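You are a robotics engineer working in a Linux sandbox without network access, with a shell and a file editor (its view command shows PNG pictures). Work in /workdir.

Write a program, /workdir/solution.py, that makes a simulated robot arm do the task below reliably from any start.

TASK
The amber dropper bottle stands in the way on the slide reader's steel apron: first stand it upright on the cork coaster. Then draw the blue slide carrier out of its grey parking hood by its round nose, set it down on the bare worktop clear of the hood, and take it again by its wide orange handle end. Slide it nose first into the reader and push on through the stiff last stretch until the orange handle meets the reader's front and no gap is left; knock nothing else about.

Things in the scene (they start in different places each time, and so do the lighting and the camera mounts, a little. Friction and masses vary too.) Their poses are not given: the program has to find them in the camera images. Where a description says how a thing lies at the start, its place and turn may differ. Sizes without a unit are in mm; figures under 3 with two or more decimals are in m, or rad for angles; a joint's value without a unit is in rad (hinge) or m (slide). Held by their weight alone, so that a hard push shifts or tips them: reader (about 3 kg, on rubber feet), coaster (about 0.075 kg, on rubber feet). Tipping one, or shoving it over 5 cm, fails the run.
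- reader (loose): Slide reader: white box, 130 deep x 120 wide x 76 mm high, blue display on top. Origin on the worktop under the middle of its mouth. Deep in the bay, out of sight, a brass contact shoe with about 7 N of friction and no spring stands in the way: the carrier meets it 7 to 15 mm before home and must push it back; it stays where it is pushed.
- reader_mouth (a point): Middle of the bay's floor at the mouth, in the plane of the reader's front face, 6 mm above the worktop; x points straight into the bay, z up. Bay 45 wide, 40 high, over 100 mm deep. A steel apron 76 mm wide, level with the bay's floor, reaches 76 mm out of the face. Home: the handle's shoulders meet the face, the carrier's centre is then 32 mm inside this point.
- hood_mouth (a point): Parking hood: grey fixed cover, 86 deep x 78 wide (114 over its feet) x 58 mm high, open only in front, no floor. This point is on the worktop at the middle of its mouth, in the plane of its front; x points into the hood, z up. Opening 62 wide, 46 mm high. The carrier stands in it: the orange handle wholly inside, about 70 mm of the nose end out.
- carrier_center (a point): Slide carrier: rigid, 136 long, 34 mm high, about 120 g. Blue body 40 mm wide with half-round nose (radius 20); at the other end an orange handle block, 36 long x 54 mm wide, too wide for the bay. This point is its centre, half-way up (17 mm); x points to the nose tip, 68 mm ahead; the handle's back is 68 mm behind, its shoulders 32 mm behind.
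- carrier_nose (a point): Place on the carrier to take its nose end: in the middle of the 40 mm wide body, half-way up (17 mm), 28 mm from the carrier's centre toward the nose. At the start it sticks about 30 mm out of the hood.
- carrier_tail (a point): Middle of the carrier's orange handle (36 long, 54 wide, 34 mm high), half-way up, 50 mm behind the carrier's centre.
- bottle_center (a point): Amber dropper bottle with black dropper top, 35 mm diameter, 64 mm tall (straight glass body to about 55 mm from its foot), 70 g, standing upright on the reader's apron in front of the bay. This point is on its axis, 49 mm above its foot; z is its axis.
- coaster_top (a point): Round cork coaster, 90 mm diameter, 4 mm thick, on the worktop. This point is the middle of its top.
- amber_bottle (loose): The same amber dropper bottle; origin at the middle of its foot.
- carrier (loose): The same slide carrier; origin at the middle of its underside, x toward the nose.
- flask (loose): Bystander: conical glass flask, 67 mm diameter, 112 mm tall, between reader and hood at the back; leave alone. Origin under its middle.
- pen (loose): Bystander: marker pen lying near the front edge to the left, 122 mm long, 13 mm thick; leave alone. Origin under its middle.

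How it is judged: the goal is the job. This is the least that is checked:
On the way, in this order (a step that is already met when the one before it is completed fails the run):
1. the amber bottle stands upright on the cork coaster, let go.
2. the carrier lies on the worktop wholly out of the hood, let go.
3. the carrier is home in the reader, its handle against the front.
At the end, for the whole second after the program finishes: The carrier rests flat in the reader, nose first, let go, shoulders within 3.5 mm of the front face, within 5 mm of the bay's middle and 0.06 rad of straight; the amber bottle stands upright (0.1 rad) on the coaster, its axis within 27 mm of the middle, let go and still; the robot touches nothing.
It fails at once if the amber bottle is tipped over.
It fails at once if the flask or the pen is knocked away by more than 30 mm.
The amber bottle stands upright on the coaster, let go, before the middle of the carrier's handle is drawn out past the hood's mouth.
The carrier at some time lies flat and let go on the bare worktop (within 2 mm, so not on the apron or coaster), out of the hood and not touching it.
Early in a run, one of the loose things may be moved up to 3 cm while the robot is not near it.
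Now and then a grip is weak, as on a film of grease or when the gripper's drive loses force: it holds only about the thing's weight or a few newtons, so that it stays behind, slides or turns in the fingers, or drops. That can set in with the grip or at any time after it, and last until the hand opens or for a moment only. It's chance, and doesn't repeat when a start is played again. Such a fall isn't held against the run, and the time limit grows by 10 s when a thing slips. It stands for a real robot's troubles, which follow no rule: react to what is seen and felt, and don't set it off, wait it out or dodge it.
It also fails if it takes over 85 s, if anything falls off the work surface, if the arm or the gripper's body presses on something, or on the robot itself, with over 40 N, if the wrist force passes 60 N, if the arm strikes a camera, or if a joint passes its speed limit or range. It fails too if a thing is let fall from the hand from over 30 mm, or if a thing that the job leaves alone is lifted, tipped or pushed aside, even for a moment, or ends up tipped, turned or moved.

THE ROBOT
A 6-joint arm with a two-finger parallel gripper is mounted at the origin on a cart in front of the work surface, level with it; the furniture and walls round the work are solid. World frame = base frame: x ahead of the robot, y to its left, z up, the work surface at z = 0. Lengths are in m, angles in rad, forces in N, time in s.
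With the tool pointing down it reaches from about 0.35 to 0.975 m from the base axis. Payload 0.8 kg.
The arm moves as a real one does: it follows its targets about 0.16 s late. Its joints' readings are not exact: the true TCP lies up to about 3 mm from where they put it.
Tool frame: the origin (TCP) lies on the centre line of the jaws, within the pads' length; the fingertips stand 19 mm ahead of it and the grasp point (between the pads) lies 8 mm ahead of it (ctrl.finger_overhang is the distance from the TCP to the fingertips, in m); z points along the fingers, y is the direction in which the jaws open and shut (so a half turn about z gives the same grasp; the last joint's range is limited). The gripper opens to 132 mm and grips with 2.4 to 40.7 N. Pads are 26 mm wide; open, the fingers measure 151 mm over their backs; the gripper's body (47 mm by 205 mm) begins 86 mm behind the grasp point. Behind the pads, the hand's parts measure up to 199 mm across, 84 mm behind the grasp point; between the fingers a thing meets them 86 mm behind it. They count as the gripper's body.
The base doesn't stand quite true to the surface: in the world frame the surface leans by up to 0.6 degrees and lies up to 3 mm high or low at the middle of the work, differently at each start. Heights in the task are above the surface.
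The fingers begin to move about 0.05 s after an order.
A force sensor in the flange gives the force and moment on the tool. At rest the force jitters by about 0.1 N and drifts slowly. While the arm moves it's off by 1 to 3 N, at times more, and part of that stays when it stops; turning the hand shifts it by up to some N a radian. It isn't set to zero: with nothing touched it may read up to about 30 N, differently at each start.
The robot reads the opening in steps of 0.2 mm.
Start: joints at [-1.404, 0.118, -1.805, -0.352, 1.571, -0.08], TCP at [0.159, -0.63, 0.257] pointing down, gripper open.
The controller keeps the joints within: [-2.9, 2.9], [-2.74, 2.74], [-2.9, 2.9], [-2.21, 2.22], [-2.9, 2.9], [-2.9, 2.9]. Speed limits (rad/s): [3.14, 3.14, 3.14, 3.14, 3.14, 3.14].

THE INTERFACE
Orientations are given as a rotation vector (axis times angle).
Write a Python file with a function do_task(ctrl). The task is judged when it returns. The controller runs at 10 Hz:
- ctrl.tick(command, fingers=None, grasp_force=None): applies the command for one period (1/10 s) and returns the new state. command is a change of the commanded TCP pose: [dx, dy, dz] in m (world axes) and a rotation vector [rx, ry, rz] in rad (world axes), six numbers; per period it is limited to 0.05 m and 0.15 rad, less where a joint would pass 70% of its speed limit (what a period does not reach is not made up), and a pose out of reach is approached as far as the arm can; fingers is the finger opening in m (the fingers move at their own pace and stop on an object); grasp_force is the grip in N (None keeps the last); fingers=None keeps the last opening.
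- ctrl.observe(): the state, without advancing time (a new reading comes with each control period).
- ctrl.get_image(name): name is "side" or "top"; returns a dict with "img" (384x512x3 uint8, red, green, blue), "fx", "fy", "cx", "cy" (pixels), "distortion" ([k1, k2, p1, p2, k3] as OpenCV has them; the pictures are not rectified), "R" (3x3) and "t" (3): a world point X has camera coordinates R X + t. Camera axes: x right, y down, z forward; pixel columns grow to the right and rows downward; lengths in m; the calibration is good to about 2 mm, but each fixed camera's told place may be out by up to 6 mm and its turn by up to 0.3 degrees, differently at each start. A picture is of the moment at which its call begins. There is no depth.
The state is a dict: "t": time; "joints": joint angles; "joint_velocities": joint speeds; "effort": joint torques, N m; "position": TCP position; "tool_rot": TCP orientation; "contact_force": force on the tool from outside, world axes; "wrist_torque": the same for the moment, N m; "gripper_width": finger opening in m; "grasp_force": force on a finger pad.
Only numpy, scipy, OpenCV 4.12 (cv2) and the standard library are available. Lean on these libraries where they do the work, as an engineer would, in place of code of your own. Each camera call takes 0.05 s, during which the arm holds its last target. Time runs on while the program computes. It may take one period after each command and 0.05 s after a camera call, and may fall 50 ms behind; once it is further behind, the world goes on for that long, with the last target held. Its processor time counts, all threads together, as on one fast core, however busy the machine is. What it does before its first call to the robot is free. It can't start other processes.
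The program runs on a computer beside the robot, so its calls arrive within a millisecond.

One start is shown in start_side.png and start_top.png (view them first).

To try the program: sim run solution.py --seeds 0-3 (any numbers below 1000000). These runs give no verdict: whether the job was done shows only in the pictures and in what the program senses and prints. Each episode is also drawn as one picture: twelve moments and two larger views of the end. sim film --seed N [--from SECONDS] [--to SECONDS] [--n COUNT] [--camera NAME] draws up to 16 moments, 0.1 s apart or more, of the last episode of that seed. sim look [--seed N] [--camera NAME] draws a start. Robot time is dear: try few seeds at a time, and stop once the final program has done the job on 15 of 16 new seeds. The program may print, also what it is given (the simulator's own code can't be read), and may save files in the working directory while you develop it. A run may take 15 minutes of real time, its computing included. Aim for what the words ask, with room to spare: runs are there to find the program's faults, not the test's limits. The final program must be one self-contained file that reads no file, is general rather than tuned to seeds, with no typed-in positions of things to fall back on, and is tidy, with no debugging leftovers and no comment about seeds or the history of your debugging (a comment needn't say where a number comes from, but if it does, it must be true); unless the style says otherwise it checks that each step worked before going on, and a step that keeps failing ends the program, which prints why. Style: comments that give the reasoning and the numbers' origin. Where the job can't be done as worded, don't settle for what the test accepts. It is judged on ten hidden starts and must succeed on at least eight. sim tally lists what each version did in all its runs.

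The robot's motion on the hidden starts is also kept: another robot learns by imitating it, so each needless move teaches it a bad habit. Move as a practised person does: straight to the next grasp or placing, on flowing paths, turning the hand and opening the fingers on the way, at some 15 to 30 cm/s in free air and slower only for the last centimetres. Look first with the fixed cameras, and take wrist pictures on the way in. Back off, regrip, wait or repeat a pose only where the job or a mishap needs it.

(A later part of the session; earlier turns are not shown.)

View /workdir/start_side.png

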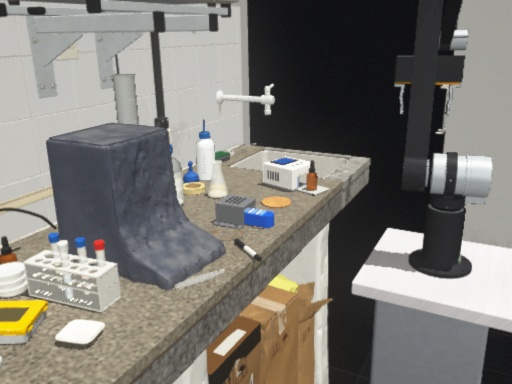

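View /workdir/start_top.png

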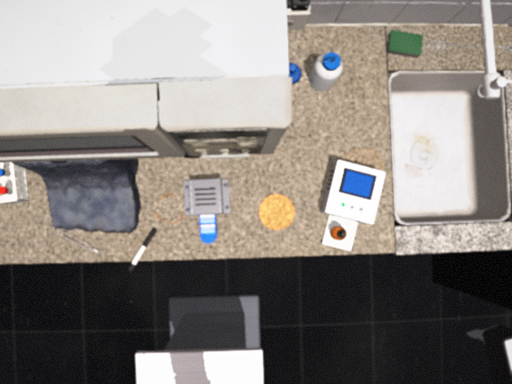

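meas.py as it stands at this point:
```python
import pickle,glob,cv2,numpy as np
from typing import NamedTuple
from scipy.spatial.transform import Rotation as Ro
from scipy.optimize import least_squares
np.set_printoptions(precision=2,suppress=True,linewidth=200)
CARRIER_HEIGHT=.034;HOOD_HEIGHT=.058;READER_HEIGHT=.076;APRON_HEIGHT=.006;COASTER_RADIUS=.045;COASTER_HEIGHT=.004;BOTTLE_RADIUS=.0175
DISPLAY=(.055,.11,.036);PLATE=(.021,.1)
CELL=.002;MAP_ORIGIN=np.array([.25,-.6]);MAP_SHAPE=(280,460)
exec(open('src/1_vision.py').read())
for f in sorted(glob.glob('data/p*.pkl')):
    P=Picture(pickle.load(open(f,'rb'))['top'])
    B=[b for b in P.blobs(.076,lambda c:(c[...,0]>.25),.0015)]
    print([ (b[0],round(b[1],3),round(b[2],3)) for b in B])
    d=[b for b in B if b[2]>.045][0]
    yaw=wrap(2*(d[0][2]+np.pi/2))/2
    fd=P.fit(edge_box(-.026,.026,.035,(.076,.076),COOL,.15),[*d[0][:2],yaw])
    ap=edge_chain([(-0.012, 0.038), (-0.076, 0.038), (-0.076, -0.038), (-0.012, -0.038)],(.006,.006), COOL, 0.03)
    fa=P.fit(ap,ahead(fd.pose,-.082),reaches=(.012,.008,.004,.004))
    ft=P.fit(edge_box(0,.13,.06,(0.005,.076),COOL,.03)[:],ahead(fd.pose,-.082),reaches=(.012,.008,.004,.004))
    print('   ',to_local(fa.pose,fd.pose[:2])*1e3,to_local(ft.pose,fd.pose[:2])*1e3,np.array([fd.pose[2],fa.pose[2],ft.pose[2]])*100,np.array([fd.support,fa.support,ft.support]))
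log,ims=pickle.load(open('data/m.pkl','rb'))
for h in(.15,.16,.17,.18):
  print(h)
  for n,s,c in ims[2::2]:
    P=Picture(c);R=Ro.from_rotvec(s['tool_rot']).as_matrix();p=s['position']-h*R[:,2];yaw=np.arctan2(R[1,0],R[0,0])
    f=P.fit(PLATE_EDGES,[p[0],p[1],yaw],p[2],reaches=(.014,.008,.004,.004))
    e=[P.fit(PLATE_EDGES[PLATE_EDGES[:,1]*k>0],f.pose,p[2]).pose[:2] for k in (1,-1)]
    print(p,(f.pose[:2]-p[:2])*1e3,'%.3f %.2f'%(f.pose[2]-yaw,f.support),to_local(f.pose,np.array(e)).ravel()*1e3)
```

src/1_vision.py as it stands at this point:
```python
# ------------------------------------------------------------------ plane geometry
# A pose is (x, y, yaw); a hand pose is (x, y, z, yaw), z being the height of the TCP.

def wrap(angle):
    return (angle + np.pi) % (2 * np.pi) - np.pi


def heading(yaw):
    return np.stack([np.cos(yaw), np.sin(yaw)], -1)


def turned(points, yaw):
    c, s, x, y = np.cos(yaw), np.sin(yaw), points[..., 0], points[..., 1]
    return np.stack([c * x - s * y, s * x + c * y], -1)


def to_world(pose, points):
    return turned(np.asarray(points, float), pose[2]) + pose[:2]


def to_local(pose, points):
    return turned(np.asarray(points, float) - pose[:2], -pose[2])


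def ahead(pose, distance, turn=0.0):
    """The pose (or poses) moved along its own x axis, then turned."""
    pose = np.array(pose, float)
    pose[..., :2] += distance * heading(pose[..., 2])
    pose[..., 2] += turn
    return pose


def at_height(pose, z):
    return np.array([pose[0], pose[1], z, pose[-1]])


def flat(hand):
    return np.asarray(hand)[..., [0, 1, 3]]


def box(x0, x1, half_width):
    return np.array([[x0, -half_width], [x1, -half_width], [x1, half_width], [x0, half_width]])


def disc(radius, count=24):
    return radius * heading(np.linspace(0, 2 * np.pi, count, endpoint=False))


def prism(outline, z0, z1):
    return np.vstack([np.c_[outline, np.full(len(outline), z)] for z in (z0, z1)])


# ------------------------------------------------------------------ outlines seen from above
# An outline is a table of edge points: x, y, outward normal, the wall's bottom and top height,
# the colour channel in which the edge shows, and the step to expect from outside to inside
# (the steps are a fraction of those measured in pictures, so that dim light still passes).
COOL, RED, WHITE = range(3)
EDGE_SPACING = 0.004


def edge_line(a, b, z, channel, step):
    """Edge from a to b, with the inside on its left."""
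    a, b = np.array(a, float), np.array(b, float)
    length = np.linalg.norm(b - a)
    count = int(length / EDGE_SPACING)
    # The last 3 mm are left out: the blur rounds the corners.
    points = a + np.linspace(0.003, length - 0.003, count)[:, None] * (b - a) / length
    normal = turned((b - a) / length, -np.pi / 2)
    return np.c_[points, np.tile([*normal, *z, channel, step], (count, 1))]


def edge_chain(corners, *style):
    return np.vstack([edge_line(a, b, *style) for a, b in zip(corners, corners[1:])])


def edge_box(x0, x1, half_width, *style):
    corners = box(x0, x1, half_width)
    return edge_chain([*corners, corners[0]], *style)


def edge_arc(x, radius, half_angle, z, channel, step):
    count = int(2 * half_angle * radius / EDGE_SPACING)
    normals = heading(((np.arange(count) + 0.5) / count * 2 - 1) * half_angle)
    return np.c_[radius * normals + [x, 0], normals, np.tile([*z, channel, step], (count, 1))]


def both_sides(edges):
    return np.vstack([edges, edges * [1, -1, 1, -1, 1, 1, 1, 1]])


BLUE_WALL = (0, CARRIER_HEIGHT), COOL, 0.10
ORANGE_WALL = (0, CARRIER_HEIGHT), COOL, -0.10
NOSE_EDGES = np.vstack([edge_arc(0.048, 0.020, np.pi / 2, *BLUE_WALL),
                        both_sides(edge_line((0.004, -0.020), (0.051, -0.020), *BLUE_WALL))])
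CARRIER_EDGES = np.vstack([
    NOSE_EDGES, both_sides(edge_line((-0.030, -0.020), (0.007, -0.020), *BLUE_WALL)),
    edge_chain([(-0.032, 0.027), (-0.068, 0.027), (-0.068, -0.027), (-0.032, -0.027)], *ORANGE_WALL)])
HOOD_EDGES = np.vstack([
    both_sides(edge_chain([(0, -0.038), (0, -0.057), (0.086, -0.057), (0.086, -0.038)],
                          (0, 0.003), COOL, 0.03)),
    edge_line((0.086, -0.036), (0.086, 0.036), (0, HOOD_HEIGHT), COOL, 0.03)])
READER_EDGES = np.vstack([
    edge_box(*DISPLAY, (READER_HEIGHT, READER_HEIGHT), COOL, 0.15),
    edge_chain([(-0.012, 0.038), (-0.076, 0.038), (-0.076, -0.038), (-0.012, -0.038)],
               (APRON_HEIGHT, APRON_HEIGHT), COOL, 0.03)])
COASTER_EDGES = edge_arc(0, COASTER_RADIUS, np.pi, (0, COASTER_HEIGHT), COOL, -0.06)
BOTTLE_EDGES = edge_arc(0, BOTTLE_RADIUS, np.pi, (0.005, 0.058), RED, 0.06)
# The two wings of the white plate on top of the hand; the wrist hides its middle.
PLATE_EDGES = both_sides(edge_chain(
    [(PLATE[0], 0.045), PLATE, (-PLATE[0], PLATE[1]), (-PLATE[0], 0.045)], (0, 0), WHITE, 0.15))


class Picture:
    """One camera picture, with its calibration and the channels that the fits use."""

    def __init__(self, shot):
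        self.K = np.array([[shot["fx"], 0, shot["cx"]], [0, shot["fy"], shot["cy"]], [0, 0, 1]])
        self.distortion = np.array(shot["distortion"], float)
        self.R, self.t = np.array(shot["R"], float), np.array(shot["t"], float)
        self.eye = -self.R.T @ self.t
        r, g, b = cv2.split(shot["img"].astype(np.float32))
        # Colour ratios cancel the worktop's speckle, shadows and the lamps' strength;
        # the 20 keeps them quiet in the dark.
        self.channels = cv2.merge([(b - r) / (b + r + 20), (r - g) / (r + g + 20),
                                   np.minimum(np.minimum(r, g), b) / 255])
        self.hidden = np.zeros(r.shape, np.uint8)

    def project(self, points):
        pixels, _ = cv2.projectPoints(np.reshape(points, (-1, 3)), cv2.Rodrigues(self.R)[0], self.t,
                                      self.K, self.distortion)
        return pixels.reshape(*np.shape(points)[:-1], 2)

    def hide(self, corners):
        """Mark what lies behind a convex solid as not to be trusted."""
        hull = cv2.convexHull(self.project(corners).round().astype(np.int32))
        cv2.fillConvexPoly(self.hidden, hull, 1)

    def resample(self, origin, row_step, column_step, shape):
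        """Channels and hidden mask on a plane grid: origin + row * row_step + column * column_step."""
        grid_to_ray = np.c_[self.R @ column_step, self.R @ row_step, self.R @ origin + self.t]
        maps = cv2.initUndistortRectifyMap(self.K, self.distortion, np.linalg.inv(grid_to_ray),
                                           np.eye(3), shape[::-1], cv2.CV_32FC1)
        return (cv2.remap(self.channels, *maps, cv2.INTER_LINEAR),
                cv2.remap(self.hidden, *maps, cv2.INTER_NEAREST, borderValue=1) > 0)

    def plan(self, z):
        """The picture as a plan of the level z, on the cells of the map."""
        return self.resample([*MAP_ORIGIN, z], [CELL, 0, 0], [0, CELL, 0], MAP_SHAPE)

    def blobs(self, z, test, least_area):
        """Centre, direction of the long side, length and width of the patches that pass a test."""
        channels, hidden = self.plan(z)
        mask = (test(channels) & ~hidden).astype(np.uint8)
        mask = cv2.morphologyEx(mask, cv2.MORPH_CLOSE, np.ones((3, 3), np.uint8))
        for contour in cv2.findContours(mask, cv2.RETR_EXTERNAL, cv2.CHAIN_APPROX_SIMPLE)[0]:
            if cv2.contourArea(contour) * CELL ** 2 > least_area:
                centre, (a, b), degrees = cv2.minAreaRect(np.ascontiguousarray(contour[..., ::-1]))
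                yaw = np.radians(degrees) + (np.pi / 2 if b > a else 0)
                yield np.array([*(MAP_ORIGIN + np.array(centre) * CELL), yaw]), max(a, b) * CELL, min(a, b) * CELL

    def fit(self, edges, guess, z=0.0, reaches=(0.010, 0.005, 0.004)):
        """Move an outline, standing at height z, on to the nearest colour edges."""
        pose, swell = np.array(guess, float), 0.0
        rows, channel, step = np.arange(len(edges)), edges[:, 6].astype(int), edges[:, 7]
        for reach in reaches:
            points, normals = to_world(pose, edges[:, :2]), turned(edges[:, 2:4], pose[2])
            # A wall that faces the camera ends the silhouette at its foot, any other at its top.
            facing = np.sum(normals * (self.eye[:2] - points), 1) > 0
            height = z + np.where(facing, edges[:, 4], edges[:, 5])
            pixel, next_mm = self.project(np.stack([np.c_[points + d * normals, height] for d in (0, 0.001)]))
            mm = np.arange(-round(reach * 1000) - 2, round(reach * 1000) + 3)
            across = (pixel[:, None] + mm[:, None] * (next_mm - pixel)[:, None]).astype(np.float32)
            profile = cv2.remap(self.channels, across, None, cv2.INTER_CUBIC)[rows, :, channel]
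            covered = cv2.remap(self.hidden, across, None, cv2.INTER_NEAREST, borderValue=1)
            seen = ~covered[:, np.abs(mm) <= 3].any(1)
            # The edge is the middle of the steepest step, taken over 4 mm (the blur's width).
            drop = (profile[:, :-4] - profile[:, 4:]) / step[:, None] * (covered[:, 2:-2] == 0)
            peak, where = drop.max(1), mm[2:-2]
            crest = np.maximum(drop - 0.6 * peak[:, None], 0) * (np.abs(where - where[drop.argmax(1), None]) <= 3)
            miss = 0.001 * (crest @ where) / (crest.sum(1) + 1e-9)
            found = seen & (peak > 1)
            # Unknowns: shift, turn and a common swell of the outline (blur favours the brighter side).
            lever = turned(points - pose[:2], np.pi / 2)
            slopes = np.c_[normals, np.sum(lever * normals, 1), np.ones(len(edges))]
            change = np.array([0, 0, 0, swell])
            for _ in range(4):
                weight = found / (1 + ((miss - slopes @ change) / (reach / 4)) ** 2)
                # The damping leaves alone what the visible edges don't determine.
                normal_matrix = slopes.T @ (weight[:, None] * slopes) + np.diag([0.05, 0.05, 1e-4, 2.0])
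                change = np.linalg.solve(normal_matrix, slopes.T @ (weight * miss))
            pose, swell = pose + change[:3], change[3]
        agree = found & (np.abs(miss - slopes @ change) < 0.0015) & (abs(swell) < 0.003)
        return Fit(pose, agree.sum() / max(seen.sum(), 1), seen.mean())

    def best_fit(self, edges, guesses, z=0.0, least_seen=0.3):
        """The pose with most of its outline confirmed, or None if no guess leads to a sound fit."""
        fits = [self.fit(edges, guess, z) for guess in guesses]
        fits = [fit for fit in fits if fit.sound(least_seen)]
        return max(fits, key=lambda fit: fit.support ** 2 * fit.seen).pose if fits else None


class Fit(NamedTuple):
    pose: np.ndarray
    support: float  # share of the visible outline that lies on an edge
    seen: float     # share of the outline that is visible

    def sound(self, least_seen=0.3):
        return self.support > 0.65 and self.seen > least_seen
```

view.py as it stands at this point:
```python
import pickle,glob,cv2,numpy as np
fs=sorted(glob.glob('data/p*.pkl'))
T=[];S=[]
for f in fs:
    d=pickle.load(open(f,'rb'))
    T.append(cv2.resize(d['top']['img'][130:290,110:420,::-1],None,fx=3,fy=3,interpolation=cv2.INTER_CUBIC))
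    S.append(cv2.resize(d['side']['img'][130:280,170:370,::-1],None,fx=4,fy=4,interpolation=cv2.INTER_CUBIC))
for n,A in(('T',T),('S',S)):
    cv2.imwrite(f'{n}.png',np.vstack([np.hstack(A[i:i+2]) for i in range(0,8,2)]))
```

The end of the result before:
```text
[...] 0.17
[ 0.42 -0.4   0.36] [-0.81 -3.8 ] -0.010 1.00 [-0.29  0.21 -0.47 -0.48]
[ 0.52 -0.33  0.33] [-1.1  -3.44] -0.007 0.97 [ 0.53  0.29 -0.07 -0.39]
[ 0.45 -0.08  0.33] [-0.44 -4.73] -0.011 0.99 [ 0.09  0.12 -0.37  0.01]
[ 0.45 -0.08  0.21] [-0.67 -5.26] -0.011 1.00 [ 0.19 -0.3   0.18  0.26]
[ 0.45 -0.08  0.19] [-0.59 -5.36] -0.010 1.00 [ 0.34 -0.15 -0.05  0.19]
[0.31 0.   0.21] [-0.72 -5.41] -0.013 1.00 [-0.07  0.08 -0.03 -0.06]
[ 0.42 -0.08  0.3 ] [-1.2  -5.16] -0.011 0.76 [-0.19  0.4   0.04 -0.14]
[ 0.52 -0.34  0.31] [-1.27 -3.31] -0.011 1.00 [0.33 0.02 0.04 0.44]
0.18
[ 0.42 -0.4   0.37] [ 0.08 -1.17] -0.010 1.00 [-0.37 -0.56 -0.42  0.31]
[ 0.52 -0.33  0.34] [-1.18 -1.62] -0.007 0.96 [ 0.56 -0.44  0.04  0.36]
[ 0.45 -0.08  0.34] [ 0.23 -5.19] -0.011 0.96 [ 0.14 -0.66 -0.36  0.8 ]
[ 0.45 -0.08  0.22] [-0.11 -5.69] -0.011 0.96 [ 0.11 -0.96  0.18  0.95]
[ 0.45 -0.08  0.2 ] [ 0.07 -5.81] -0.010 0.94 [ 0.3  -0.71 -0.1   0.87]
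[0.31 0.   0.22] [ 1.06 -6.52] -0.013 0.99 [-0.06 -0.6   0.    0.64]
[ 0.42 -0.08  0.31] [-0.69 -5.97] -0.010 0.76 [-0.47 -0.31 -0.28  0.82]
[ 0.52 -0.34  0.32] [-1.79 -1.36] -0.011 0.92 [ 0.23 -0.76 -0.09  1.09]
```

```bash
cd /workdir; python3 - <<'E'
import re
p='src/1_vision.py';s=open(p).read()
s=s.replace("edge_box(*DISPLAY, (READER_HEIGHT, READER_HEIGHT), COOL, 0.15)","edge_box(*DISPLAY, (DISPLAY_HEIGHT, DISPLAY_HEIGHT), COOL, 0.15)")
open(p,'w').write(s)
E
cat > src/0_head.py <<'E'
"""Stand the dropper bottle on the coaster, then take the slide carrier from its hood to the reader.

Things are found by fitting their outlines to the top camera's pictures. That camera's told pose
is out by several mm, more than the 2.5 mm of play in the bay, so the hand is fitted in the same
pictures and the arm is steered in the camera's frame. Heights are found by touch. Loads are
carried as low as the things in the way allow, so that a slip is a short fall that can be put right.

Units are m, rad, N and s.
"""
from typing import NamedTuple

import cv2
import numpy as np
from scipy.ndimage import gaussian_filter1d, maximum_filter1d
from scipy.spatial import ConvexHull
from scipy.spatial.transform import Rotation

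# Sizes from the task's description.
BOTTLE_RADIUS, COASTER_RADIUS, COASTER_HEIGHT = 0.0175, 0.045, 0.004
READER_HEIGHT, APRON_HEIGHT, HOOD_HEIGHT, FLASK_HEIGHT, PEN_HEIGHT = 0.076, 0.006, 0.058, 0.112, 0.013
CARRIER_HEIGHT, CARRIER_HALF_LENGTH, BODY_WIDTH, HANDLE_WIDTH = 0.034, 0.068, 0.040, 0.054
HOME_DEPTH = 0.032          # the carrier's centre inside the reader's mouth when home
GRASP_AHEAD, TIPS_AHEAD, PALM_BEHIND = 0.008, 0.019, 0.076  # from the TCP, along the fingers
FINGER_THICKNESS = 0.010
START_COMMAND = (0.159, -0.63, 0.257, -1.324)  # the yaw is joint 1 less joint 6
PERIOD = 0.1

# Sizes measured in the cameras' pictures.
BOTTLE_HEIGHT = 0.100       # with its dropper
DISPLAY, DISPLAY_HEIGHT = (0.059, 0.111, 0.035), 0.079  # near edge, far edge, half width
PLATE, PLATE_ABOVE_TCP = (0.021, 0.100), 0.166          # half sizes of the hand's white top plate

# Measured on the arm.
SHOULDER_OFFSET = 0.052     # the TCP lies this far to the left of joint 1's heading
INNER_REACH = 0.33          # joint 3 is 0.07 rad short of its limit at 0.31 m

# The map covers the part of the worktop that the arm can work on, in 2 mm cells (rows are x).
CELL, MAP_ORIGIN, MAP_SHAPE = 0.002, np.array([0.25, -0.60]), (280, 460)


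class Mishap(Exception):
    """A step went wrong in a way that another try may put right."""


class GiveUp(Exception):
    """The job can't be carried on."""


E
cat > src/2_scene.py <<'E'
# ------------------------------------------------------------------ what is where

CARRIER_SHAPE = np.vstack([box(-0.068, -0.032, 0.027), [[0.048, -0.02], [0.062, -0.014], [0.068, 0],
                                                        [0.062, 0.014], [0.048, 0.02]]])
SOLIDS = {  # plan and height of each thing's parts, in its own frame
    "reader": [(box(-0.076, 0, 0.038), APRON_HEIGHT), (box(0, 0.130, 0.060), READER_HEIGHT)],
    "hood": [(box(0, 0.086, 0.057), 0.004), (box(0, 0.086, 0.039), HOOD_HEIGHT)],
    "coaster": [(disc(COASTER_RADIUS), COASTER_HEIGHT)],
    "carrier": [(CARRIER_SHAPE, CARRIER_HEIGHT)],
    "bottle": [(disc(BOTTLE_RADIUS), 0.070), (disc(0.010), BOTTLE_HEIGHT + APRON_HEIGHT)],
}


def round_kernel(radius):
    size = 2 * round(radius / CELL) + 1
    return cv2.getStructuringElement(cv2.MORPH_ELLIPSE, (size, size))


def on_map(grid, points):
    cells = np.rint((points - MAP_ORIGIN) / CELL).astype(int)
    return grid[cells[..., 0].clip(0, MAP_SHAPE[0] - 1), cells[..., 1].clip(0, MAP_SHAPE[1] - 1)]


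def cell_centre(index):
    return MAP_ORIGIN + CELL * np.array(np.unravel_index(index, MAP_SHAPE)).T


def fill(grid, outline, value):
    cells = np.rint((outline - MAP_ORIGIN) / CELL).astype(np.int32)
    cv2.fillConvexPoly(grid, cv2.convexHull(np.ascontiguousarray(cells[:, ::-1])), value)


class Scene:
    """The poses of the things, the worktop's front edge and a map of whatever else stands about."""

    def __init__(self, picture):
        channels, _ = picture.plan(0)
        white = cv2.blur(channels[..., WHITE], (3, 3))
        # The floor is all but black; the worktop begins at the first lit cell of each column.
        first_lit = np.argmax(white > 0.22, axis=0)
        row = int(np.median(first_lit))
        self.edge = MAP_ORIGIN[0] + CELL * row
        # The strip behind the edge is mostly bare, which gives the worktop's colour in this light.
        self.worktop = np.median(channels[row + 3:row + 40].reshape(-1, 3), axis=0)
        self.clutter = np.zeros(MAP_SHAPE, np.uint8)
        self.poses = {}
        for name in ("reader", "coaster", "bottle"):
            self.locate(picture, name)
        self.find_parked_carrier(picture)
        missing = SOLIDS.keys() - self.poses.keys()
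        if missing:
            raise Mishap("can't see the " + ", ".join(sorted(missing)))
        self.note_clutter(picture)

    def __getitem__(self, name):
        return self.poses[name]

    def locate(self, picture, name):
        """Update a thing's pose: try where it was, then search. Tells whether it was seen."""
        edges, search = {"reader": (READER_EDGES, self.reader_guesses),
                         "coaster": (COASTER_EDGES, self.coaster_guesses),
                         "bottle": (BOTTLE_EDGES, self.bottle_guesses),
                         "carrier": (CARRIER_EDGES, self.carrier_guesses)}[name]
        if name == "carrier":
            picture = self.with_hidden(picture, ["hood", "reader"], tall_parts_only=True)
        pose = None
        if name in self.poses:
            pose = picture.best_fit(edges, [self.poses[name]])
        if pose is None:
            pose = picture.best_fit(edges, search(picture))
        if pose is not None:
            self.poses[name] = pose
        return pose is not None

    def reader_guesses(self, picture):
        middle = (DISPLAY[0] + DISPLAY[1]) / 2
        for centre, length, width in picture.blobs(DISPLAY_HEIGHT, lambda c: c[..., COOL] > 0.25, 0.002):
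            if 0.045 < width < length < 0.085:
                for side in (-1, 1):
                    pose = ahead(ahead(centre, 0, side * np.pi / 2), -middle)
                    yield [*pose[:2], wrap(pose[2])]

    def coaster_guesses(self, picture):
        # Cork is at least 0.2 warmer than the worktop, its stains less than 0.1.
        return self.disc_guesses(picture, COASTER_HEIGHT, COASTER_RADIUS,
                                 lambda c: c[..., COOL] < self.worktop[COOL] - 0.13)

    def bottle_guesses(self, picture):
        # Amber glass is redder than cork and darker than the carrier's handle.
        return self.disc_guesses(picture, 0.035, BOTTLE_RADIUS,
                                 lambda c: (c[..., RED] > 0.27) & (c[..., WHITE] < 0.22))

    @staticmethod
    def disc_guesses(picture, z, radius, test):
        channels, hidden = picture.plan(z)
        votes = np.where(hidden, 0.2, test(channels)).astype(np.float32)
        score = cv2.filter2D(votes, -1, round_kernel(radius).astype(np.float32))
        return [[*cell_centre(score.argmax()), 0.0]]

    @staticmethod
    def carrier_guesses(picture):
        """Either end of a narrow blue patch may be the nose."""
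        for centre, length, width in picture.blobs(CARRIER_HEIGHT, lambda c: c[..., COOL] > 0.10, 0.0005):
            if width < 0.052 and length < 0.12:
                # A patch that the hand cuts short may be wider than it is long.
                turns = (0, 2) if length > 0.052 else (0, 1, 2, 3)
                for turn in turns:
                    along = width if turn % 2 else length
                    yield ahead(ahead(centre, 0, turn * np.pi / 2), along / 2 - CARRIER_HALF_LENGTH)

    def find_parked_carrier(self, picture):
        """The nose gives the carrier; the hood's mouth is near the carrier's centre, facing its way."""
        carrier = picture.best_fit(NOSE_EDGES, self.carrier_guesses(picture))
        if carrier is None:
            return
        self.poses["carrier"] = carrier
        hood = picture.best_fit(HOOD_EDGES, [ahead(carrier, d, np.pi) for d in (0, -0.014, 0.014, -0.028)])
        if hood is not None:
            self.poses["hood"] = np.array([*hood[:2], wrap(hood[2])])

    def with_hidden(self, picture, names, tall_parts_only=False):
        """A copy of the picture in which the named things count as hidden too."""
        picture = copy(picture)
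        picture.hidden = picture.hidden.copy()
        for name in names:
            for outline, height in SOLIDS[name]:
                if not tall_parts_only:
                    picture.hide(prism(to_world(self[name], outline), 0, height))
                elif height > CARRIER_HEIGHT:
                    picture.hide(prism(to_world(self[name], outline), CARRIER_HEIGHT, height))
        return picture

    def note_clutter(self, picture):
        """Whatever is neither bare worktop nor a known thing (flask, pen, lab gear) is an obstacle."""
        channels, behind_arm = picture.plan(0)
        _, known = self.with_hidden(picture, SOLIDS).plan(0)
        # The worktop is beige, in shadow too; the bystanders are white, grey, black or blue.
        odd = cv2.blur(channels[..., COOL], (3, 3)) > self.worktop[COOL] * 0.72
        odd |= cv2.blur(channels[..., WHITE], (5, 5)) > self.worktop[WHITE] * 1.3
        odd &= cv2.dilate(known.astype(np.uint8), round_kernel(0.008)) == 0
        odd[:round((self.edge + 0.008 - MAP_ORIGIN[0]) / CELL)] = False
        odd = cv2.morphologyEx(odd.astype(np.uint8), cv2.MORPH_OPEN, round_kernel(0.004))
        fresh = cv2.dilate(behind_arm.astype(np.uint8), round_kernel(0.012)) == 0
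        self.clutter[fresh] = odd[fresh]

    def heights(self, margin, without=()):
        """Height of everything over the worktop, each thing widened by the margin."""
        # Clutter as thin as the pen is taken to be as low; anything broader as tall as the flask.
        broad = cv2.morphologyEx(self.clutter, cv2.MORPH_OPEN, round_kernel(0.014))
        parts = sorted(((height, to_world(self[name], outline)) for name in SOLIDS if name not in without
                        for outline, height in SOLIDS[name]), key=lambda part: part[0])
        grid = np.zeros(MAP_SHAPE, np.uint8)  # whole mm
        for height, outline in parts:
            fill(grid, outline, round(height * 1000))
        grid = np.maximum(grid, np.maximum(self.clutter * round(PEN_HEIGHT * 1000),
                                           broad * round(FLASK_HEIGHT * 1000)))
        return cv2.dilate(grid, round_kernel(margin)) * np.float32(0.001)


E
sed -i 's/^from typing import NamedTuple/from copy import copy\nfrom typing import NamedTuple/' src/0_head.py
cat > tv.py <<'E'
import pickle,glob,time,sys
for f in ('0_head','1_vision','2_scene'): exec(open(f'src/{f}.py').read())
np.set_printoptions(precision=3,suppress=True,linewidth=200)
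T=[]
for f in sorted(glob.glob('data/p*.pkl')):
    t=time.process_time();d=pickle.load(open(f,'rb'))
    P=Picture(d['top']);S=Scene(P);t1=time.process_time();H=S.heights(.002)
    print('%.3f %.3f'%(t1-t,time.process_time()-t1),S.edge,S.worktop,S['reader'],S['hood'],'car in hood',to_local(S['hood'],S['carrier'][:2])*1e3,'%.3f'%wrap(S['carrier'][2]-S['hood'][2]-np.pi),to_local(S['reader'],S['bottle'][:2])*1e3,
      np.array([P.fit(e,S[n]).support for n,e in(('reader',READER_EDGES),('hood',HOOD_EDGES),('carrier',NOSE_EDGES),('bottle',BOTTLE_EDGES),('coaster',COASTER_EDGES))]))
    P.channels=d['top']['img'][...,::-1].copy();o=P.plan(0)[0]
    T.append(np.hstack([o[::-1,::-1],cv2.applyColorMap((H*2200).astype(np.uint8),cv2.COLORMAP_TURBO)[::-1,::-1]]))
cv2.imwrite('T.png',np.vstack([np.hstack(T[i:i+2]) for i in range(0,8,2)]))
E
python3 tv.py
```

View /workdir/T.png

```text
0.082 0.001 0.382 [-0.079  0.031  0.569] [ 0.482 -0.295 -0.35 ] [0.481 0.015 0.108] car in hood [0.669 1.667] 0.008 [-34.451 -12.597] [0.973 0.921 0.946 1.    1.   ]
0.052 0.001 0.38 [-0.073  0.034  0.555] [ 0.569 -0.262 -0.089] [ 0.468  0.001 -0.168] car in hood [1.621 0.398] 0.016 [-41.129  -6.463] [0.91  0.987 1.    1.    1.   ]
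0.050 0.001 0.376 [-0.118  0.044  0.52 ] [ 0.564 -0.296  0.076] [ 0.49  -0.001 -0.042] car in hood [0.623 0.201] 0.004 [-45.665   5.663] [0.982 0.961 0.973 1.    1.   ]
0.046 0.001 0.384 [-0.092  0.037  0.568] [ 0.617 -0.36  -0.336] [ 0.513  0.044 -0.241] car in hood [-3.953  0.493] -0.002 [-38.675  -6.755] [0.964 0.921 1.    1.    1.   ]
0.056 0.001 0.372 [-0.077  0.029  0.692] [ 0.517 -0.385 -0.316] [ 0.463  0.028 -0.17 ] car in hood [4.343 1.608] 0.034 [-43.07    5.651] [1.    0.987 1.    1.    0.971]
0.049 0.001 0.378 [-0.099  0.041  0.695] [ 0.574 -0.32  -0.226] [ 0.514 -0.038 -0.234] car in hood [-3.131  1.531] -0.000 [-41.957  11.956] [0.937 0.961 1.    1.    0.986]
Traceback (most recent call last):
  File "/workdir/tv.py", line 7, in <module>
    P=Picture(d['top']);S=Scene(P);t1=time.process_time();H=S.heights(.002)
                          ~~~~~^^^
  File "<string>", line 52, in __init__
Mishap: can't see the bottle
```

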